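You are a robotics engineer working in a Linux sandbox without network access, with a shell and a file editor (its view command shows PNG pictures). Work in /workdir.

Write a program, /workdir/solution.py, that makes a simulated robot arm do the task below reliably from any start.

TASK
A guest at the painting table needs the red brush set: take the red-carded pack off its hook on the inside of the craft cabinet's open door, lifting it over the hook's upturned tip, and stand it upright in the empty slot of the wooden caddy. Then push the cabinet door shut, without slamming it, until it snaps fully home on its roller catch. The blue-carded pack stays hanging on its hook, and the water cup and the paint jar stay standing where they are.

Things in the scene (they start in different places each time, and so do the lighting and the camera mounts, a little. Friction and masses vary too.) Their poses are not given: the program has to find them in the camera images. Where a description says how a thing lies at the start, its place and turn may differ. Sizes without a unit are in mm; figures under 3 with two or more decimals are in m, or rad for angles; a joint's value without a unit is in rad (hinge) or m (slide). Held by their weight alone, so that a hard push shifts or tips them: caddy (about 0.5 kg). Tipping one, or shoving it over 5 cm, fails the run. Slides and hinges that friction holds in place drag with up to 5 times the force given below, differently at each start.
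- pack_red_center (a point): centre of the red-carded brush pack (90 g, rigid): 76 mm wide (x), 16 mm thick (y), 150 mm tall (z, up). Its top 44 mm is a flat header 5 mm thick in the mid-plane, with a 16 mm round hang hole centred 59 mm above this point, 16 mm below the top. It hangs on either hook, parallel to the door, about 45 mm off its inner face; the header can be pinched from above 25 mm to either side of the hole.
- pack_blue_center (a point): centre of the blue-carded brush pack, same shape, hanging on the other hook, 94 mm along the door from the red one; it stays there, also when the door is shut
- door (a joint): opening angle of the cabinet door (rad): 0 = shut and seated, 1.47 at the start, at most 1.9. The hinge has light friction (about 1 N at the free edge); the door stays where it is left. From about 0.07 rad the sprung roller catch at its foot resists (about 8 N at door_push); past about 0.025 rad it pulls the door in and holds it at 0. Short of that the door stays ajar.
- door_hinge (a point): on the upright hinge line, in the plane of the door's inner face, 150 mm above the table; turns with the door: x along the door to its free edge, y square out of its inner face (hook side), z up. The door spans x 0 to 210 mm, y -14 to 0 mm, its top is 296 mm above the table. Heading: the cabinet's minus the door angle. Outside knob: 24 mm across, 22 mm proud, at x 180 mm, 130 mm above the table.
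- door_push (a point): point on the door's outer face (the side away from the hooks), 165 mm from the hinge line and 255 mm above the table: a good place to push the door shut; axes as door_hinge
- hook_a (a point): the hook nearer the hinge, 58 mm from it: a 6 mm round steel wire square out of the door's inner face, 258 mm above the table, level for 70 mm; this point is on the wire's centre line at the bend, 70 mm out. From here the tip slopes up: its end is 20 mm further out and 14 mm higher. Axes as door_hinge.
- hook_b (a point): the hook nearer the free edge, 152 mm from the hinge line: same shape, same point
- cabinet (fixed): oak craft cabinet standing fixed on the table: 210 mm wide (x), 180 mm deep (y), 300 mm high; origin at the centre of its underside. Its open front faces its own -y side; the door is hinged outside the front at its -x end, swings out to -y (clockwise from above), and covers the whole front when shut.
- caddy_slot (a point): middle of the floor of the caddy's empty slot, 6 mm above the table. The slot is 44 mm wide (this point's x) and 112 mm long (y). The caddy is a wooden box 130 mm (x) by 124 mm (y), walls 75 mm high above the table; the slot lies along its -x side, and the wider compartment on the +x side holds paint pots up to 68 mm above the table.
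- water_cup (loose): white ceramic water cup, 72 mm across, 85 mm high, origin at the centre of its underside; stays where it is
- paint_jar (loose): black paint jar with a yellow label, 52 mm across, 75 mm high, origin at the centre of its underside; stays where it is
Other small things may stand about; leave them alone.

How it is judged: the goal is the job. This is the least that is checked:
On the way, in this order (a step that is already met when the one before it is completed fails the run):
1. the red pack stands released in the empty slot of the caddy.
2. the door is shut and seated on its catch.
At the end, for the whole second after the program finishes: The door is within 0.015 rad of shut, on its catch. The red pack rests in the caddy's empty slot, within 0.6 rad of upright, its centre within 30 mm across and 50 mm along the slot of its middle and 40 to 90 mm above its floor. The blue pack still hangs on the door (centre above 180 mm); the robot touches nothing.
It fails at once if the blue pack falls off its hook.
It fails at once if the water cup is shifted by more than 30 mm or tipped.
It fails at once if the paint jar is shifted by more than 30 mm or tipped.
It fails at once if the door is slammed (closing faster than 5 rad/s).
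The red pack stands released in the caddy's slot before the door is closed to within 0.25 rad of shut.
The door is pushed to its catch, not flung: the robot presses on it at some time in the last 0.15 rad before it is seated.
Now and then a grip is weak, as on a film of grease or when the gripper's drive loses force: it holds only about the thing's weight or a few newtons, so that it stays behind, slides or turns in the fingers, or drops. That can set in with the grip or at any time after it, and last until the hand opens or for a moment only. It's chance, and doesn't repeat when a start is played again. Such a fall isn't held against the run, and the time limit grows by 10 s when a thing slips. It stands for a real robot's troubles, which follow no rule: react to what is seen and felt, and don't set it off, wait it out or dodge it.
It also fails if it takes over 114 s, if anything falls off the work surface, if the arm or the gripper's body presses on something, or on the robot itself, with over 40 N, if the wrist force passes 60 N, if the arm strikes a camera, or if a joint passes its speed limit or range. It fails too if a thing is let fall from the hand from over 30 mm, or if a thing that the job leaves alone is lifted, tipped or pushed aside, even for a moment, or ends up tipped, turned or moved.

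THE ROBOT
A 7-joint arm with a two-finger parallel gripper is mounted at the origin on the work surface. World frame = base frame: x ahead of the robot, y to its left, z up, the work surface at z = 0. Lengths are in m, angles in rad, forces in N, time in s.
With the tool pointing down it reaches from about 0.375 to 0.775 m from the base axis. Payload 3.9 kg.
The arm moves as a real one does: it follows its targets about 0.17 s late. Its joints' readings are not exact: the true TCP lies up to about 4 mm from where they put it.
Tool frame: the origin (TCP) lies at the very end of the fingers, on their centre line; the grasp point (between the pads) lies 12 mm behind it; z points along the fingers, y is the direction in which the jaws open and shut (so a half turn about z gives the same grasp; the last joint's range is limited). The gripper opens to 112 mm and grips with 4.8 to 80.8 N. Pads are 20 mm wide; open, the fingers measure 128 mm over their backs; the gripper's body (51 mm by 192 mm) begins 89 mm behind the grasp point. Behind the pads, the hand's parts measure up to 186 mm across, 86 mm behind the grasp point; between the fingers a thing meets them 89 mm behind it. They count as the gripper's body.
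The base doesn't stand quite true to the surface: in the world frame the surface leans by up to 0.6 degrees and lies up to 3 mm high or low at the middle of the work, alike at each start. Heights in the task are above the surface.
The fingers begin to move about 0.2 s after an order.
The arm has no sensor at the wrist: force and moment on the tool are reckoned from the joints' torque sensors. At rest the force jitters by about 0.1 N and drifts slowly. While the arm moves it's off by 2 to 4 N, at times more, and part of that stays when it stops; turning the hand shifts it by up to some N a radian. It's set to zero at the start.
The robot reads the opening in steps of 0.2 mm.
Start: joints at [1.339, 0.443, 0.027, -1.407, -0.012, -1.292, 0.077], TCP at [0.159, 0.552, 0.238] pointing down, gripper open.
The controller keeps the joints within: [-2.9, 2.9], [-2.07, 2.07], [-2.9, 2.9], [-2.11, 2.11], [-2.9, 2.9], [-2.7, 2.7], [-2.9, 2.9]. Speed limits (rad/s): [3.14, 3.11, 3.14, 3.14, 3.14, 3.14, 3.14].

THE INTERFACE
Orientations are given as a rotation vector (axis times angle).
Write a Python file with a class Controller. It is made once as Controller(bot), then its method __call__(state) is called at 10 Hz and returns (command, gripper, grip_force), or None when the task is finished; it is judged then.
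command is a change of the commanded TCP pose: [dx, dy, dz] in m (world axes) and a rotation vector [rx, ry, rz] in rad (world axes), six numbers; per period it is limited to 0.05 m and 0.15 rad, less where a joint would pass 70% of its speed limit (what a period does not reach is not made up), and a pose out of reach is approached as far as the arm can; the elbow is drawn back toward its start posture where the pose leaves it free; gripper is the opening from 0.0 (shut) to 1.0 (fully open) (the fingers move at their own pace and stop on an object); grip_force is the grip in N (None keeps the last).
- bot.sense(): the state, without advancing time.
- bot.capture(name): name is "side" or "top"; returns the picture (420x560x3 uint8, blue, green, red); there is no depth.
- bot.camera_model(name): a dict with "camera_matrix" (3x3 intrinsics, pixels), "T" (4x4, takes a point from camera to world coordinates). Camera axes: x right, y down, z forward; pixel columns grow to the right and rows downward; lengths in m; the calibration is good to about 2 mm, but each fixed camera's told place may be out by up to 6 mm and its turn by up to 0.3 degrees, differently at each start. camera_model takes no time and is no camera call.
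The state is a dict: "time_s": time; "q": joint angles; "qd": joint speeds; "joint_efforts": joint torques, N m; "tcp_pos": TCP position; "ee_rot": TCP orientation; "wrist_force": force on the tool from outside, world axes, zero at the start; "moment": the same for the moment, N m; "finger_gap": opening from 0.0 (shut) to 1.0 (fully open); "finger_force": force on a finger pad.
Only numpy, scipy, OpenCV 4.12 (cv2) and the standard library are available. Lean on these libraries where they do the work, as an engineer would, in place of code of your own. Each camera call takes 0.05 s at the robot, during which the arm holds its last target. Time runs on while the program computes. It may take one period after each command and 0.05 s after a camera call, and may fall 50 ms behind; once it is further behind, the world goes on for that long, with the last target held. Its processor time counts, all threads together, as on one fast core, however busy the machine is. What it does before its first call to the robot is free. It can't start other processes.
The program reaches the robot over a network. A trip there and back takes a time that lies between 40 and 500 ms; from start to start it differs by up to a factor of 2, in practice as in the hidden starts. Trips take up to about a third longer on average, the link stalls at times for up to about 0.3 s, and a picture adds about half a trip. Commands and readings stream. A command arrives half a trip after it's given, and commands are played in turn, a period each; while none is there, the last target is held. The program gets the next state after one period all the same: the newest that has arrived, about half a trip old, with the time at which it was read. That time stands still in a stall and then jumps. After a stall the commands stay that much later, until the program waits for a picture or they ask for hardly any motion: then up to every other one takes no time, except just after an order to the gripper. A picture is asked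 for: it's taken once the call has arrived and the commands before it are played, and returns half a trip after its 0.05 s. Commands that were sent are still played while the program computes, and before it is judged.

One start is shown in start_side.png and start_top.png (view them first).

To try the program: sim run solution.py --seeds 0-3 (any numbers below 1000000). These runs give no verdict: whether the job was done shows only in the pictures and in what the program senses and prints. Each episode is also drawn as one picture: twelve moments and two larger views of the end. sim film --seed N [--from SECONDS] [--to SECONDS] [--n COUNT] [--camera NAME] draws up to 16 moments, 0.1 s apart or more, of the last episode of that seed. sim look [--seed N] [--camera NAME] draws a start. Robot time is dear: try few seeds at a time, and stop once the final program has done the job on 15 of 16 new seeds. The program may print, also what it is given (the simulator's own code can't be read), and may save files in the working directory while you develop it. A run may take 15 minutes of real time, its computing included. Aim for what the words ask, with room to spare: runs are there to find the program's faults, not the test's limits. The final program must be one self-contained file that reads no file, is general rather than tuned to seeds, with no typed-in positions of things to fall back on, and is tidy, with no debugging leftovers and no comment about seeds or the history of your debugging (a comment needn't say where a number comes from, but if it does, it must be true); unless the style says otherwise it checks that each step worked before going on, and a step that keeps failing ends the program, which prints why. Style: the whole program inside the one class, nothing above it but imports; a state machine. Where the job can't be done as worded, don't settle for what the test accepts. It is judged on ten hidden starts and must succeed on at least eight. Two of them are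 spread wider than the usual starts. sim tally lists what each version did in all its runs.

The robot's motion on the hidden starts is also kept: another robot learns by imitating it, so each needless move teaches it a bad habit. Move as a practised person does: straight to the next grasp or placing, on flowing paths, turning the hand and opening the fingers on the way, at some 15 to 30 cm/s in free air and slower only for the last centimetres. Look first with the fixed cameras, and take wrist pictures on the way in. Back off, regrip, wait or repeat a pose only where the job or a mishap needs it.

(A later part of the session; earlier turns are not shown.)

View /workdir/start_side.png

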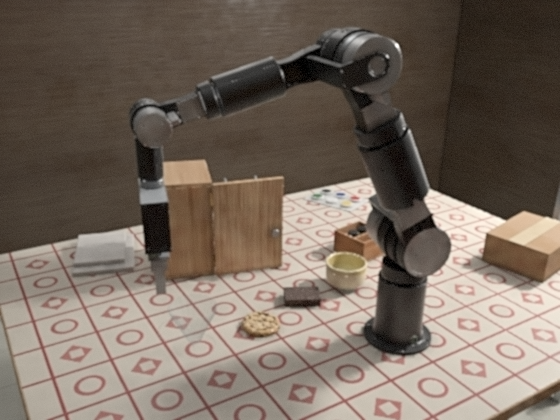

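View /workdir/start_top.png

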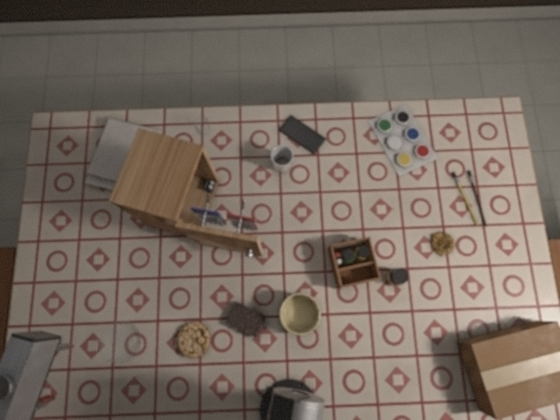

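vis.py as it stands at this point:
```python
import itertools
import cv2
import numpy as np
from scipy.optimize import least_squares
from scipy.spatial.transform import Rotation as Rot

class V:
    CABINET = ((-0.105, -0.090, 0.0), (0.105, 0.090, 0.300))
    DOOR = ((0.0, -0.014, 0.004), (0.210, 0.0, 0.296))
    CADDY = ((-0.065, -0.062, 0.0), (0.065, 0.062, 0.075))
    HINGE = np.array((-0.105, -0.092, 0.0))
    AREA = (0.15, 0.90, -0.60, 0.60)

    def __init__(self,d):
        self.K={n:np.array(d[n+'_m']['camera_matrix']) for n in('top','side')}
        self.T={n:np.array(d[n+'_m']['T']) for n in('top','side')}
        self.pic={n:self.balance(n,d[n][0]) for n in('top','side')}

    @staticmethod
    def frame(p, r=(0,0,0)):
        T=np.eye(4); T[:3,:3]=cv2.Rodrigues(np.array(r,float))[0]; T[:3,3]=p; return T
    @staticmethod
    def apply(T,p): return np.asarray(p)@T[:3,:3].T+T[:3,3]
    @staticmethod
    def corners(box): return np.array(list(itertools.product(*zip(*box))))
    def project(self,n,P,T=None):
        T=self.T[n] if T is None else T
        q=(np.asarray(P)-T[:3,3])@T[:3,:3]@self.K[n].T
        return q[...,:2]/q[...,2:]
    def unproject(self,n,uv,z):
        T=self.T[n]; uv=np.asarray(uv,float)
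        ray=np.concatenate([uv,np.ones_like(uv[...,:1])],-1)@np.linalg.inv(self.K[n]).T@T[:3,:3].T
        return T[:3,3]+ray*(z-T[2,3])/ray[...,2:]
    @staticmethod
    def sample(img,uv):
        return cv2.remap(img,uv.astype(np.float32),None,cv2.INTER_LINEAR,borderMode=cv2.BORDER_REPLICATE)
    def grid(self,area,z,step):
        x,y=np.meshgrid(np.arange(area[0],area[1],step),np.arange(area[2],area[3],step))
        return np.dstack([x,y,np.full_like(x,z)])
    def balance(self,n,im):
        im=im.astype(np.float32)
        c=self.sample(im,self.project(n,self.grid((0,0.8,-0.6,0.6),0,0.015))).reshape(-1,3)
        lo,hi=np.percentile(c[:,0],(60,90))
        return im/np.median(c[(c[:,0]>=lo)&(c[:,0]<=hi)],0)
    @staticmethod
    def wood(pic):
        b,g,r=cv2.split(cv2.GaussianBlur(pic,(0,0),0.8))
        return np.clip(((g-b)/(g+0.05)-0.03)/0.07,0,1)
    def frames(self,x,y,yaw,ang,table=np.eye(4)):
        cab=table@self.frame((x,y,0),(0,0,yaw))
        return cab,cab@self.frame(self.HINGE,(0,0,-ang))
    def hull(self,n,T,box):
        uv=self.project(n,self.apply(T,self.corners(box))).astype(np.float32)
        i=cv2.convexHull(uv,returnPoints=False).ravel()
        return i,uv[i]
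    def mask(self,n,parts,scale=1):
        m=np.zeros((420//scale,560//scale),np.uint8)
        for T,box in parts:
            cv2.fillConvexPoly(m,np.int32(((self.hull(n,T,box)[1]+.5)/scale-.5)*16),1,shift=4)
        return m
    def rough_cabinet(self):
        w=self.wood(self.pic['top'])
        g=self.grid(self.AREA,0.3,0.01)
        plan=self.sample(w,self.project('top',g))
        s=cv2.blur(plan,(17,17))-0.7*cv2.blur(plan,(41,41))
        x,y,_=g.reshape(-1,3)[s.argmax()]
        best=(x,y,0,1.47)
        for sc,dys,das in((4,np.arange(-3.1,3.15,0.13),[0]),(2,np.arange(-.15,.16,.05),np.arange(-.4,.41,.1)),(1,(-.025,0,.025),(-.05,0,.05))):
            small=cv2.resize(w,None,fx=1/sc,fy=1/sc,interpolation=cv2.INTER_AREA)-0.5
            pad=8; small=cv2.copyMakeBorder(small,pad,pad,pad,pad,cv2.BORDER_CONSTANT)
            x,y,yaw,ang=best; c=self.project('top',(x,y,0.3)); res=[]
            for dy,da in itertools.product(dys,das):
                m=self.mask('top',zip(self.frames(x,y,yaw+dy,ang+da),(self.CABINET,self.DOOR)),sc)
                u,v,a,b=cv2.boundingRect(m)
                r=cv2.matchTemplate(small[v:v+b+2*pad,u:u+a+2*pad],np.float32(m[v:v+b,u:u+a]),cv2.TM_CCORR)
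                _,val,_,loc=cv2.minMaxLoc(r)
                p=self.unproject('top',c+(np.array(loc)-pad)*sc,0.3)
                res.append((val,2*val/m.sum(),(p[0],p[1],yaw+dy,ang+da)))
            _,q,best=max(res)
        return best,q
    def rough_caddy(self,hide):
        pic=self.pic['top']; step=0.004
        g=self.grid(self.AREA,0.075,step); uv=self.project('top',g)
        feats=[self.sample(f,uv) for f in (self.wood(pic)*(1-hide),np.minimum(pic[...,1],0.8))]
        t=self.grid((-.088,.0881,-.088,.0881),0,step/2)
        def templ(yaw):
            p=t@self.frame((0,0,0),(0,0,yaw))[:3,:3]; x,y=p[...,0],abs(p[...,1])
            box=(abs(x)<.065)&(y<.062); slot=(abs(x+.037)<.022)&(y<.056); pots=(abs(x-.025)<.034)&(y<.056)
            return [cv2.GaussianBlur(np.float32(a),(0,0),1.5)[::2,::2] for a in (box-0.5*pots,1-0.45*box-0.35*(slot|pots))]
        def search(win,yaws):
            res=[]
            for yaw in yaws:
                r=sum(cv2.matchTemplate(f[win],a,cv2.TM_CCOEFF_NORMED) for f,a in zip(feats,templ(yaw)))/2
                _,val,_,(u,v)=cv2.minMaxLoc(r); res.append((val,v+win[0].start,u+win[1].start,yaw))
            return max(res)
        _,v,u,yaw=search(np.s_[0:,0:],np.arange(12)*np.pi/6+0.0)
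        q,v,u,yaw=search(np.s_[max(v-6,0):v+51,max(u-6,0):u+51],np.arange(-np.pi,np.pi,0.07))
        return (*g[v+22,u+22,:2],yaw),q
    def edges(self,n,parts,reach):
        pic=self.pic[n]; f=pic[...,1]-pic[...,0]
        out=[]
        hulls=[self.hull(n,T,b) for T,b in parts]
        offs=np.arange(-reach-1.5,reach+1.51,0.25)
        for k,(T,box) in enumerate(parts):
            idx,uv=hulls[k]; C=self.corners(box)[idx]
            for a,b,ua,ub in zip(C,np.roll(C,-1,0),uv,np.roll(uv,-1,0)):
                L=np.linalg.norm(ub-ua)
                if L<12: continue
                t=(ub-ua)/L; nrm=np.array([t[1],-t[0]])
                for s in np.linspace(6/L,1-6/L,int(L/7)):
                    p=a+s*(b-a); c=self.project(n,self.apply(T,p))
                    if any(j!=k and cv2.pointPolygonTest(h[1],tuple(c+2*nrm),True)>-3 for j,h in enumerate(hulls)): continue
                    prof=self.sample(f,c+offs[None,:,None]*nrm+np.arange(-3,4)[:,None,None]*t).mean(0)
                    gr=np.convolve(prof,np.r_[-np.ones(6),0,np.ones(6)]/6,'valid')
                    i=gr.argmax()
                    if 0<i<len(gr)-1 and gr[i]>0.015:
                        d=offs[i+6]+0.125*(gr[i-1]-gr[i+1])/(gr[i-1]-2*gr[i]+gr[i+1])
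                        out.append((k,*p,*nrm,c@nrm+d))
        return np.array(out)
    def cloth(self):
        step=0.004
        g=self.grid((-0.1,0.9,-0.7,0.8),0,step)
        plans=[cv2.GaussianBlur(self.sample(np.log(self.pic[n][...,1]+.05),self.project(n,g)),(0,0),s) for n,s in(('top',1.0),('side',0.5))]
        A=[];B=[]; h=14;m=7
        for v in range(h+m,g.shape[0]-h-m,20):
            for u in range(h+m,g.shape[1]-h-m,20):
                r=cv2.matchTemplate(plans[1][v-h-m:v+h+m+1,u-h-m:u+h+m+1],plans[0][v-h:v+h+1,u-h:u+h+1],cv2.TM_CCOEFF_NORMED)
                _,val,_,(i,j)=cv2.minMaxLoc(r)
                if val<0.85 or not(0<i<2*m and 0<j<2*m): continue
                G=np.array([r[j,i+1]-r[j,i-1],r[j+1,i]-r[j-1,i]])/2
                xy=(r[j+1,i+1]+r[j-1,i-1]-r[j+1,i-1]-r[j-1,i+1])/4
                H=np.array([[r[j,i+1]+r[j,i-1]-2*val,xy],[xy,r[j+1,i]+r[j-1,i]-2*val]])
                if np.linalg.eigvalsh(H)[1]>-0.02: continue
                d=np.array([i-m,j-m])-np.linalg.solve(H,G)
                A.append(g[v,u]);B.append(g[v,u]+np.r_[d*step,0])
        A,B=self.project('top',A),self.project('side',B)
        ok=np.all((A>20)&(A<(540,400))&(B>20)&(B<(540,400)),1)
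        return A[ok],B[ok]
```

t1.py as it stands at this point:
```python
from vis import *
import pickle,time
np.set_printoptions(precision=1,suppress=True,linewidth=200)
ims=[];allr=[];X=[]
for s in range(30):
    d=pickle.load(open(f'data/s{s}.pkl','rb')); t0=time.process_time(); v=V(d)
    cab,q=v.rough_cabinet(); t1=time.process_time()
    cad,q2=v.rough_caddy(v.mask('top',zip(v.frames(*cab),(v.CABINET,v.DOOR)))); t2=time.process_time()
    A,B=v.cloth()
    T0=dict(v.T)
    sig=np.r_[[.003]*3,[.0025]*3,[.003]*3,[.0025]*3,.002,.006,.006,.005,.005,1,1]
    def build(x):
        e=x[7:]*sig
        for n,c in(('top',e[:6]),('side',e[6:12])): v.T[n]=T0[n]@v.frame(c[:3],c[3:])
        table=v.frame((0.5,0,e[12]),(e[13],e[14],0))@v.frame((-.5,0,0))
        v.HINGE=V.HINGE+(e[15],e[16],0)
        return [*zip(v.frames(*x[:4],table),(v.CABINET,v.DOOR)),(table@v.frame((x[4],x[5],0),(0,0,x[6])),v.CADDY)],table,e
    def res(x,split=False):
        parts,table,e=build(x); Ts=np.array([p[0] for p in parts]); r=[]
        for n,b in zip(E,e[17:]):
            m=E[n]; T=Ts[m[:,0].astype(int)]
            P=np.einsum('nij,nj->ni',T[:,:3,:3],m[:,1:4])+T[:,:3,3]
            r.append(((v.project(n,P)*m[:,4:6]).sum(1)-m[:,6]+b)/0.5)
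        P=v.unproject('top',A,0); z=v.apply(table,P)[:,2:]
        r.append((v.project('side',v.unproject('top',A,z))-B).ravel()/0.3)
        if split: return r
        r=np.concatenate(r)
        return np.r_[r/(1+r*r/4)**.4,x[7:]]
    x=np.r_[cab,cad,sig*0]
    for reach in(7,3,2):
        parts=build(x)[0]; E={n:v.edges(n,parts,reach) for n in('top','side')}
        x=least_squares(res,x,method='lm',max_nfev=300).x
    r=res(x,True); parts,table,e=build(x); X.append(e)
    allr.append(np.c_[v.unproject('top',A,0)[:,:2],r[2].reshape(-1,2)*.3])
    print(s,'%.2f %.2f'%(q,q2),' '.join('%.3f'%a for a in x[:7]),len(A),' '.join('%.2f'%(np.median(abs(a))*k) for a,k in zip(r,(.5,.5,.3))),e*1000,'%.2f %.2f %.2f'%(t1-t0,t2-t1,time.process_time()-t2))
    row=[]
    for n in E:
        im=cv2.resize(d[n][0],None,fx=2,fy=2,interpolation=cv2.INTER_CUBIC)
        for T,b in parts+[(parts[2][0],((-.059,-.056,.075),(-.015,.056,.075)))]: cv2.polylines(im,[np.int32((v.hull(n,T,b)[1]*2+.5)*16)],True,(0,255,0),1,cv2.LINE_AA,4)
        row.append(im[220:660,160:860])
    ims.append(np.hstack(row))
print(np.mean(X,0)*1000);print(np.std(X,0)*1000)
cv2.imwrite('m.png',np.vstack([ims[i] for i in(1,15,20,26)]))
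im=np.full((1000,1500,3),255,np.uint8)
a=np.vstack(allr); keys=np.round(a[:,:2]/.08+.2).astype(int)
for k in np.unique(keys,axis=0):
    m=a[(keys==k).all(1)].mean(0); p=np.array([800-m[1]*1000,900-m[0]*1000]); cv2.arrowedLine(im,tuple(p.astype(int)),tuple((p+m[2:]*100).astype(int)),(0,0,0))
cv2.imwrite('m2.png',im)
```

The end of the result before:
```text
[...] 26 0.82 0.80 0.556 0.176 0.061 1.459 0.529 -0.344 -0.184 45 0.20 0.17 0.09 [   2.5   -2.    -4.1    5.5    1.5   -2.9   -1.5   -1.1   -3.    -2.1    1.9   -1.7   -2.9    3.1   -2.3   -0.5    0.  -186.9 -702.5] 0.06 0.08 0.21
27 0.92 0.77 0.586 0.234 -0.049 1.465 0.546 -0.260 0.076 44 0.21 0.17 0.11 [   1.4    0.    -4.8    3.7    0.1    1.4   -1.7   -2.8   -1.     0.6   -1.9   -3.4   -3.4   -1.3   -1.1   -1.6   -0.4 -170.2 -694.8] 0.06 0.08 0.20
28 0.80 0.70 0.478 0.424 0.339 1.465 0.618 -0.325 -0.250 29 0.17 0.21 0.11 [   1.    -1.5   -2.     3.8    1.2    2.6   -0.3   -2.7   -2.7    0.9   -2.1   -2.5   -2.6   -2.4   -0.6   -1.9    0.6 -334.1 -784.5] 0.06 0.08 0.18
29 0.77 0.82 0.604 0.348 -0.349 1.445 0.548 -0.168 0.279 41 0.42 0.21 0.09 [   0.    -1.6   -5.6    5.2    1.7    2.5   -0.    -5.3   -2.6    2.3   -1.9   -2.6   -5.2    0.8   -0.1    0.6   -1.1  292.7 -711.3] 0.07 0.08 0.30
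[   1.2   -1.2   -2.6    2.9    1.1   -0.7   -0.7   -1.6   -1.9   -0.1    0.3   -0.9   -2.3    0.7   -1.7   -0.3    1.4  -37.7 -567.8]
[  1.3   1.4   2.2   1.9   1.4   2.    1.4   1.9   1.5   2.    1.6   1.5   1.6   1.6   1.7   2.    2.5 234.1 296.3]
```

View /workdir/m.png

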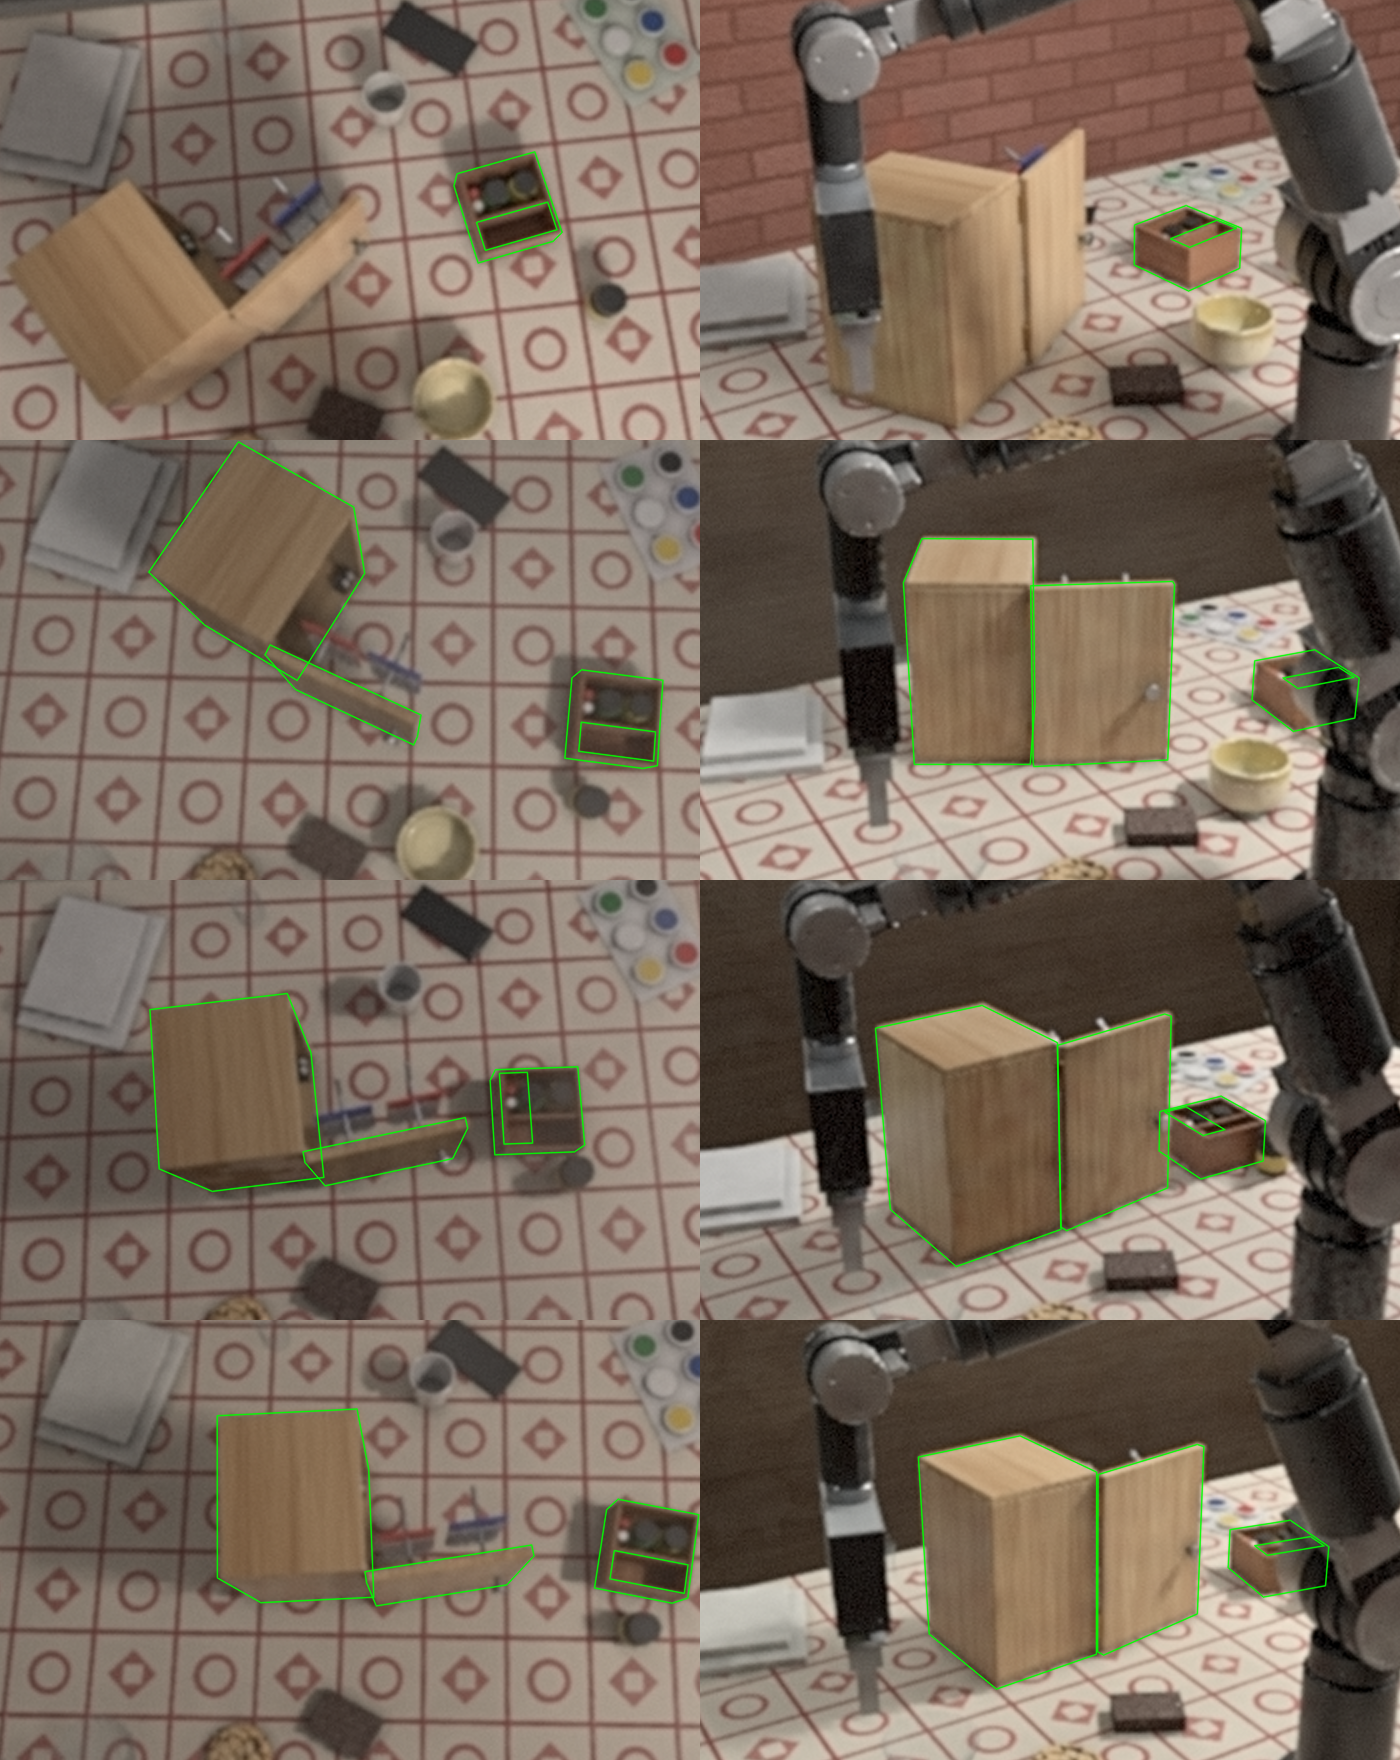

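```bash
cd /workdir; python3 - <<'E'
s=open('vis.py').read()
s=s.replace("""        s=cv2.blur(plan,(17,17))-0.7*cv2.blur(plan,(41,41))
""","""        plan=plan*(0.5+self.sample(self.wood(self.pic['side']),self.project('side',g-(0,0,.2))))
        s=cv2.blur(plan,(19,19),borderType=cv2.BORDER_CONSTANT)
""")
a=s.index("    def rough_caddy"); b=s.index("    def edges")
s=s[:a]+'''    def rough_caddy(self,hide):
        pic=self.pic['top']; step=0.003
        b,g,r=cv2.split(cv2.GaussianBlur(pic,(0,0),0.7))
        brown=np.clip(np.minimum((r-g)/.25,(g-b)/.12)/(g+.05),0,1)*(1-hide)
        G=self.grid(self.AREA,0.075,0.005)
        plan=self.sample(brown,self.project('top',G))
        x,y,_=G.reshape(-1,3)[(cv2.blur(plan,(27,27))-1.5*cv2.blur(plan,(51,51))).argmax()]
        fine=cv2.GaussianBlur(r,(0,0),0.5)-cv2.GaussianBlur(r,(0,0),2)
        t=self.grid((-.0780,.0781,-.0780,.0781),0,step/3); X,Y=t[...,0],abs(t[...,1])
        box=(abs(X)<.065)&(Y<.062); slot=(abs(X+.037)<.022)&(Y<.056); pots=(abs(X-.025)<.034)&(Y<.056); lids=(abs(X-.022)<.022)&(Y<.052)
        tb,tl=[cv2.GaussianBlur(np.float32(a),(0,0),3)[::3,::3] for a in (box-1.0*lids,1-0.4*box-0.35*(slot|pots))]
        tl=tl-cv2.GaussianBlur(tl,(0,0),2)
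        win=self.grid((-.114,.1141,-.114,.1141),.075,step); res=[]
        for yaw in np.arange(-np.pi,np.pi,0.05):
            T=self.frame((x,y,0),(0,0,yaw)); uv=self.project('top',self.apply(T,win))
            m=sum(cv2.matchTemplate(self.sample(f,uv),a,cv2.TM_CCOEFF_NORMED) for f,a in((brown,tb),(fine,tl)))/2
            _,val,_,loc=cv2.minMaxLoc(m); res.append((val,*self.apply(T,np.r_[(np.array(loc)-12)*step,0])[:2],yaw))
        best=max(res); self.margin=best[0]-max(a[0] for a in res if abs(a[3]-best[3])>.5)
        return best[1:],best[0]
'''+s[b:]
s=s.replace("f=pic[...,1]-pic[...,0]","f=pic[...,1]**self.GAM-pic[...,0]**self.GAM").replace("gr[i]>0.015","gr[i]>0.008").replace("    AREA =","    GAM=1\n    AREA =")
open('vis.py','w').write(s)
s=open('t1.py').read()
s=s.replace("'%.2f %.2f'%(q,q2)","'%.2f %.2f %.2f'%(q,q2,v.margin)").replace("ims=[];","import sys,collections;V.GAM=float(sys.argv[1]);ER=collections.defaultdict(list);ims=[];")
s=s.replace("    row=[]\n","""    for n,rr in zip(E,r):
        for m,a in zip(E[n],rr):
            b=parts[int(m[0])][1]; ER[n,int(m[0]),''.join('-' if abs(m[1+i]-b[0][i])<1e-6 else '+' if abs(m[1+i]-b[1][i])<1e-6 else '.' for i in range(3))].append(a*.5-e[17+(n=='side')])
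    row=[]
""")
s+="""
for k in sorted(ER):
    if len(ER[k])>30: print(k,len(ER[k]),'%.2f %.2f'%(np.median(ER[k]),np.subtract(*np.percentile(ER[k],(84,16)))/2))
"""
open('t1.py','w').write(s)
E
export OMP_NUM_THREADS=1 OPENBLAS_NUM_THREADS=1; python3 t1.py 1 | tail -n +31;  python3 t1.py 2.2
```

View /workdir/m2.png

```text
[   1.1   -1.1   -2.9    3.3    1.2   -0.7   -0.7   -1.9   -1.9   -0.2    0.2   -1.    -2.4    0.8   -1.4   -0.6    1.1   -8.5 -621.2]
[  1.4   1.4   2.1   1.8   1.5   2.    1.3   1.8   1.5   2.    1.6   1.6   1.4   1.6   1.3   1.6   1.9 279.7 207.3]
('side', 0, '++.') 210 0.51 0.50
('side', 0, '+.+') 112 0.95 0.27
('side', 0, '-.-') 215 0.53 0.28
('side', 0, '.+-') 151 0.53 0.38
('side', 0, '.-+') 120 0.99 0.30
('side', 1, '+-.') 306 0.60 0.34
('side', 1, '.++') 130 1.33 0.36
('side', 1, '.--') 216 0.50 0.47
('side', 2, '++.') 50 0.69 0.22
('side', 2, '+.+') 95 0.70 0.25
('side', 2, '-.-') 73 0.65 0.30
('side', 2, '.+-') 82 0.47 0.26
('side', 2, '.-+') 52 0.75 0.29
('top', 0, '+-.') 130 0.29 0.70
('top', 0, '+.+') 283 -0.01 0.41
('top', 0, '-+.') 126 0.21 0.46
('top', 0, '-.-') 193 -0.13 0.58
('top', 0, '.++') 329 0.20 0.51
('top', 0, '.--') 144 -0.39 0.88
('top', 1, '+-.') 51 0.23 0.37
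('top', 1, '.++') 273 -0.16 0.58
('top', 1, '.--') 247 -0.01 0.58
('top', 2, '+.+') 147 0.14 0.46
('top', 2, '-.-') 138 0.18 0.53
('top', 2, '.+-') 143 0.32 0.58
('top', 2, '.-+') 163 0.15 0.41
0 0.90 0.57 0.17 0.550 0.193 -0.090 1.481 0.544 -0.304 -0.321 42 0.29 0.25 0.09 [   0.4    2.5    5.3   -1.7   -0.6   -3.4   -1.1   -3.2   -0.5    3.7    2.2    0.8    1.2    1.3   -2.3    0.1   -0.6 -443.  -722.6] 0.07 0.13 0.28
1 0.93 0.62 0.20 0.448 0.363 0.554 1.464 0.550 -0.162 0.180 36 0.31 0.26 0.06 [   1.3   -3.4   -1.3   -1.3    3.3   -0.6    0.1    0.7   -3.3    1.5   -0.9    2.8   -1.2    3.6   -3.1    0.9   -1.  -572.1 -266.9] 0.07 0.13 0.57
2 0.90 0.53 0.14 0.540 0.288 -0.017 1.462 0.654 -0.265 -0.145 44 0.26 0.26 0.08 [  1.4  -2.1  -1.8   1.9   1.5  -0.7  -0.    0.1  -2.2  -1.3   0.8  -0.5  -1.3   3.4  -5.2  -2.1   2.8 501.6 518.9] 0.07 0.13 0.31
3 0.92 0.62 0.22 0.579 0.226 0.183 1.469 0.613 -0.293 -0.356 47 0.36 0.18 0.09 [ -1.2  -1.2  -1.7   2.5   2.    0.1   1.4  -0.3  -0.3  -2.8   0.7   1.   -1.    0.4  -2.3  -0.    2.2  87.6 305.5] 0.07 0.13 0.26
4 0.88 0.57 0.15 0.586 0.230 -0.052 1.480 0.557 -0.347 0.132 46 0.38 0.27 0.07 [  2.7  -2.4  -4.9   2.5   0.7  -3.8  -1.8  -0.8  -3.    0.6   2.1   0.2  -3.2   2.5  -1.1  -2.1   4.2 348.8 174.6] 0.07 0.13 0.29
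5 0.86 0.57 0.21 0.496 0.282 0.183 1.454 0.492 -0.310 0.028 44 0.27 0.21 0.09 [   2.8    0.6   -2.    -0.    -2.6   -3.2   -2.9    1.    -0.1   -0.     1.8   -2.3   -0.5    0.6   -3.    -0.9    0.9 -862.4 -543.4] 0.07 0.13 0.27
6 0.80 0.56 0.14 0.500 0.269 0.307 1.470 0.487 -0.194 0.105 27 0.30 0.35 0.08 [  -2.1    0.1   -0.3   -2.    -1.7    2.4    1.7    2.8    2.5   -2.     0.1   -1.     1.5    2.5   -4.5    0.2   -2.4 -438.4 -333.5] 0.07 0.13 0.31
7 0.91 0.64 0.26 0.648 0.255 -0.288 1.490 0.455 -0.144 -0.178 46 0.20 0.21 0.06 [  -1.7   -1.6    0.7   -3.9   -1.8    0.7    2.4    2.     0.5    1.3    1.6    1.5    1.     1.9   -6.     1.9    1.9 -192.4 -493.2] 0.07 0.13 0.27
8 0.80 0.63 0.21 0.478 0.301 0.185 1.462 0.610 -0.281 0.268 39 0.26 0.19 0.06 [  3.5  -2.5  -1.9  -0.    1.4  -1.4  -2.    0.5  -3.6   1.2  -0.7   0.5  -1.5  -0.1  -2.7  -3.6   2.4 122.8 208.6] 0.07 0.13 0.25
9 0.91 0.60 0.18 0.598 0.281 0.384 1.467 0.495 -0.356 -0.135 45 0.26 0.19 0.06 [   0.6    2.1    2.3   -1.1   -2.4   -3.5   -1.4   -3.4   -0.5    4.7    2.9   -0.7   -0.3    1.    -3.    -1.7    0.6 -759.3 -247. ] 0.07 0.13 0.28
10 0.89 0.58 0.22 0.517 0.368 0.172 1.472 0.514 -0.353 -0.207 43 0.28 0.25 0.08 [ -1.1  -3.3  -2.8   2.6   2.2  -0.7   2.4  -1.5  -2.2  -0.    2.3   1.4  -2.5   4.3  -2.3  -2.3   2.6 175.8 298.5] 0.07 0.13 0.28
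11 0.90 0.54 0.15 0.521 0.397 0.182 1.467 0.501 -0.329 0.287 49 0.38 0.23 0.07 [  -0.1   -3.1   -1.2    3.1   -0.2   -0.3    1.6    1.2   -2.1   -2.     2.5   -0.6   -0.6    1.5   -0.9   -1.2    2.4 -230.4  136.3] 0.07 0.13 0.43
12 0.89 0.53 0.12 0.440 0.442 0.486 1.465 0.589 -0.186 0.102 34 0.33 0.26 0.06 [  -0.6   -1.6   -2.4   -1.6    1.4   -3.5    1.1    1.5   -0.1   -0.9    3.     3.9   -0.6    2.8   -3.3   -0.3   -0.3 -738.1 -165.4] 0.07 0.13 0.23
13 0.83 0.60 0.20 0.605 0.221 -0.027 1.466 0.444 -0.314 -0.119 41 0.27 0.15 0.08 [   1.2    0.9    0.9   -1.9    3.    -2.    -1.5   -2.4   -1.     2.7   -1.1    2.5   -0.7    2.6   -1.5   -0.8    2.1 -157.   224. ] 0.07 0.13 0.22
14 0.77 0.56 0.15 0.501 0.213 0.356 1.456 0.602 -0.245 -0.014 36 0.28 0.22 0.10 [   0.5    0.6    0.9    2.3    0.5   -1.1   -0.7   -0.8   -0.3   -1.6    0.8   -1.2    0.1    2.2   -2.2   -0.9   -2.2 -875.5  -10.3] 0.07 0.13 0.26
15 0.82 0.59 0.19 0.660 0.206 -0.514 1.459 0.472 -0.317 -0.107 44 0.28 0.14 0.07 [ -0.4  -1.6  -0.8   0.8   2.9   0.4   1.1  -2.1  -2.    1.2  -0.5   1.5  -1.7   2.9  -1.9  -0.7   2.5 272.9 427.5] 0.07 0.13 0.26
16 0.94 0.53 0.16 0.438 0.395 0.513 1.457 0.592 -0.143 0.333 30 0.29 0.27 0.07 [   0.6   -1.6    0.2    0.3   -1.1   -0.8    0.6    2.3   -0.8   -1.6    2.    -0.2    0.7    0.2   -2.4    1.1   -1.5 -705.5  -19.5] 0.07 0.13 0.29
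17 0.81 0.61 0.20 0.616 0.313 0.050 1.463 0.489 -0.248 -0.214 45 0.34 0.22 0.07 [   0.3   -0.4    2.7   -1.8    0.9   -1.4    0.2    2.2   -0.1   -1.4    0.9    1.6    2.     3.    -2.5    0.4   -2.6 -612.3 -665.1] 0.07 0.14 0.26
18 0.89 0.59 0.22 0.641 0.296 0.101 1.470 0.517 -0.193 -0.221 49 0.35 0.16 0.05 [   0.1   -0.1   -3.1   -1.2   -1.    -1.3   -0.3    0.5    0.6    0.6    1.4   -0.4   -1.1    3.7   -4.2   -1.7    1.8  -60.3 -350.1] 0.07 0.14 0.24
19 0.87 0.59 0.24 0.620 0.325 -0.491 1.482 0.538 -0.316 -0.255 43 0.28 0.17 0.06 [   0.    -0.7    2.6   -4.4   -1.5    0.9    0.5    2.2   -0.2    1.8    0.     0.3    1.9    0.5   -5.1    2.5    1.6 -873.1 -978.9] 0.07 0.13 0.31
20 0.93 0.59 0.13 0.539 0.236 0.078 1.467 0.525 -0.205 -0.021 45 0.34 0.29 0.07 [ -0.4  -1.8   1.2   2.2  -0.7   0.1   1.3  -0.5  -1.8  -0.5   2.   -0.9  -0.1  -0.1  -3.2  -2.3   2.6 381.4 271. ] 0.07 0.14 0.30
21 0.77 0.62 0.23 0.627 0.271 -0.395 1.488 0.380 -0.267 -0.018 42 0.20 0.16 0.09 [   1.9    2.5    6.4   -4.6    1.    -1.4   -2.4   -1.5   -0.7    3.5   -1.9    1.     2.2    0.7   -6.     3.4    1.5 -259.1 -787.8] 0.07 0.13 0.49
22 0.85 0.64 0.20 0.542 0.180 0.145 1.489 0.381 -0.325 -0.074 34 0.25 0.30 0.06 [   0.9   -0.2    2.    -1.5   -0.9   -1.6   -0.4    0.8   -0.8    0.8    1.6    0.     1.     2.8   -3.    -1.1    1.2 -224.6 -490.5] 0.07 0.13 0.25
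23 0.92 0.60 0.21 0.605 0.218 0.113 1.456 0.624 -0.257 -0.329 42 0.31 0.26 0.06 [  0.1  -0.8  -1.3  -1.3  -0.7  -4.5   0.2  -0.1  -0.5   1.5   4.1   2.7  -0.8   2.1  -1.1  -1.8   1.8 193.9  51.2] 0.07 0.14 0.35
24 0.87 0.54 0.10 0.567 0.244 0.277 1.455 0.475 -0.191 0.086 41 0.35 0.34 0.07 [   2.3   -1.2    0.4    2.4    1.1   -0.3   -1.5    0.3   -2.2   -1.7   -0.8   -1.3   -0.2    1.    -2.3   -2.1    3.  -132.5  -28.4] 0.07 0.13 0.32
25 0.86 0.61 0.16 0.580 0.302 0.246 1.465 0.458 -0.352 -0.090 59 0.20 0.34 0.07 [  -0.7   -1.7   -3.6   -0.1   -1.1    3.3    1.1    2.2    0.5   -1.    -1.2   -1.9   -0.7    2.3   -2.2    1.1   -0.5 -722.9 -646.8] 0.07 0.13 0.39
26 0.82 0.59 0.15 0.555 0.174 0.077 1.467 0.527 -0.345 -0.183 45 0.31 0.18 0.06 [  2.2  -2.2  -2.7   3.1   0.9  -3.2  -1.    0.3  -2.6  -1.7   2.5  -0.6  -1.7   4.2  -3.7  -2.9   4.  150.9 204.7] 0.07 0.13 0.24
27 0.92 0.63 0.24 0.580 0.234 -0.040 1.475 0.542 -0.257 0.088 44 0.39 0.26 0.07 [   0.5    0.3   -0.3   -2.5   -1.7    1.    -0.6    0.8    0.3    1.4   -0.9   -1.3    0.3   -0.4   -4.7   -0.4   -2.4 -139.5 -517. ] 0.07 0.14 0.34
28 0.81 0.53 0.15 0.475 0.423 0.341 1.471 0.627 -0.332 -0.233 29 0.34 0.26 0.07 [  -1.6   -0.4   -0.3    0.5    1.6    2.9    1.5   -1.7   -0.     0.6   -1.9   -0.1   -0.9    0.9   -1.6   -2.    -0.5 -499.4 -363. ] 0.08 0.14 0.35
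29 0.78 0.59 0.19 0.598 0.348 -0.344 1.453 0.536 -0.171 0.330 41 0.41 0.25 0.06 [  -1.    -0.7   -0.6   -1.8   -0.4    1.6    1.1   -1.4   -0.5    3.5   -0.3   -0.4   -1.     3.5   -3.4    2.9   -3.1 -819.1 -641.6] 0.07 0.13 0.48
[   0.4   -0.8   -0.2   -0.3    0.2   -0.8    0.     0.1   -0.9    0.4    0.8    0.3   -0.3    1.9   -3.    -0.5    0.8 -269.4 -181.7]
[  1.4   1.5   2.5   2.2   1.6   2.    1.4   1.7   1.3   1.9   1.6   1.5   1.3   1.3   1.4   1.7   2.  417.5 402.1]
('side', 0, '++.') 222 0.01 0.52
('side', 0, '+.+') 185 0.30 0.50
('side', 0, '-.-') 125 -0.06 1.18
('side', 0, '.+-') 61 -0.03 1.13
('side', 0, '.-+') 165 0.20 0.36
('side', 1, '+-.') 322 0.18 0.47
('side', 1, '.++') 209 0.29 0.65
('side', 1, '.--') 196 0.38 1.07
('side', 2, '++.') 48 -0.18 0.45
('side', 2, '+.+') 91 0.20 0.38
('side', 2, '-.-') 41 -0.76 0.73
('side', 2, '.+-') 38 -0.90 1.32
('side', 2, '.-+') 51 0.56 0.33
('top', 0, '+-.') 129 -0.17 0.64
('top', 0, '+.+') 285 0.36 0.62
('top', 0, '-+.') 112 -0.17 0.84
('top', 0, '-.-') 191 0.50 0.82
('top', 0, '.++') 334 0.30 0.53
('top', 0, '.--') 130 -0.15 1.01
('top', 1, '+-.') 52 0.52 0.57
('top', 1, '.++') 286 0.34 0.62
('top', 1, '.--') 224 0.23 0.84
('top', 2, '+.+') 133 0.04 0.62
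('top', 2, '-.-') 108 -0.15 0.95
('top', 2, '.+-') 103 0.95 0.75
('top', 2, '.-+') 167 0.27 0.56
```

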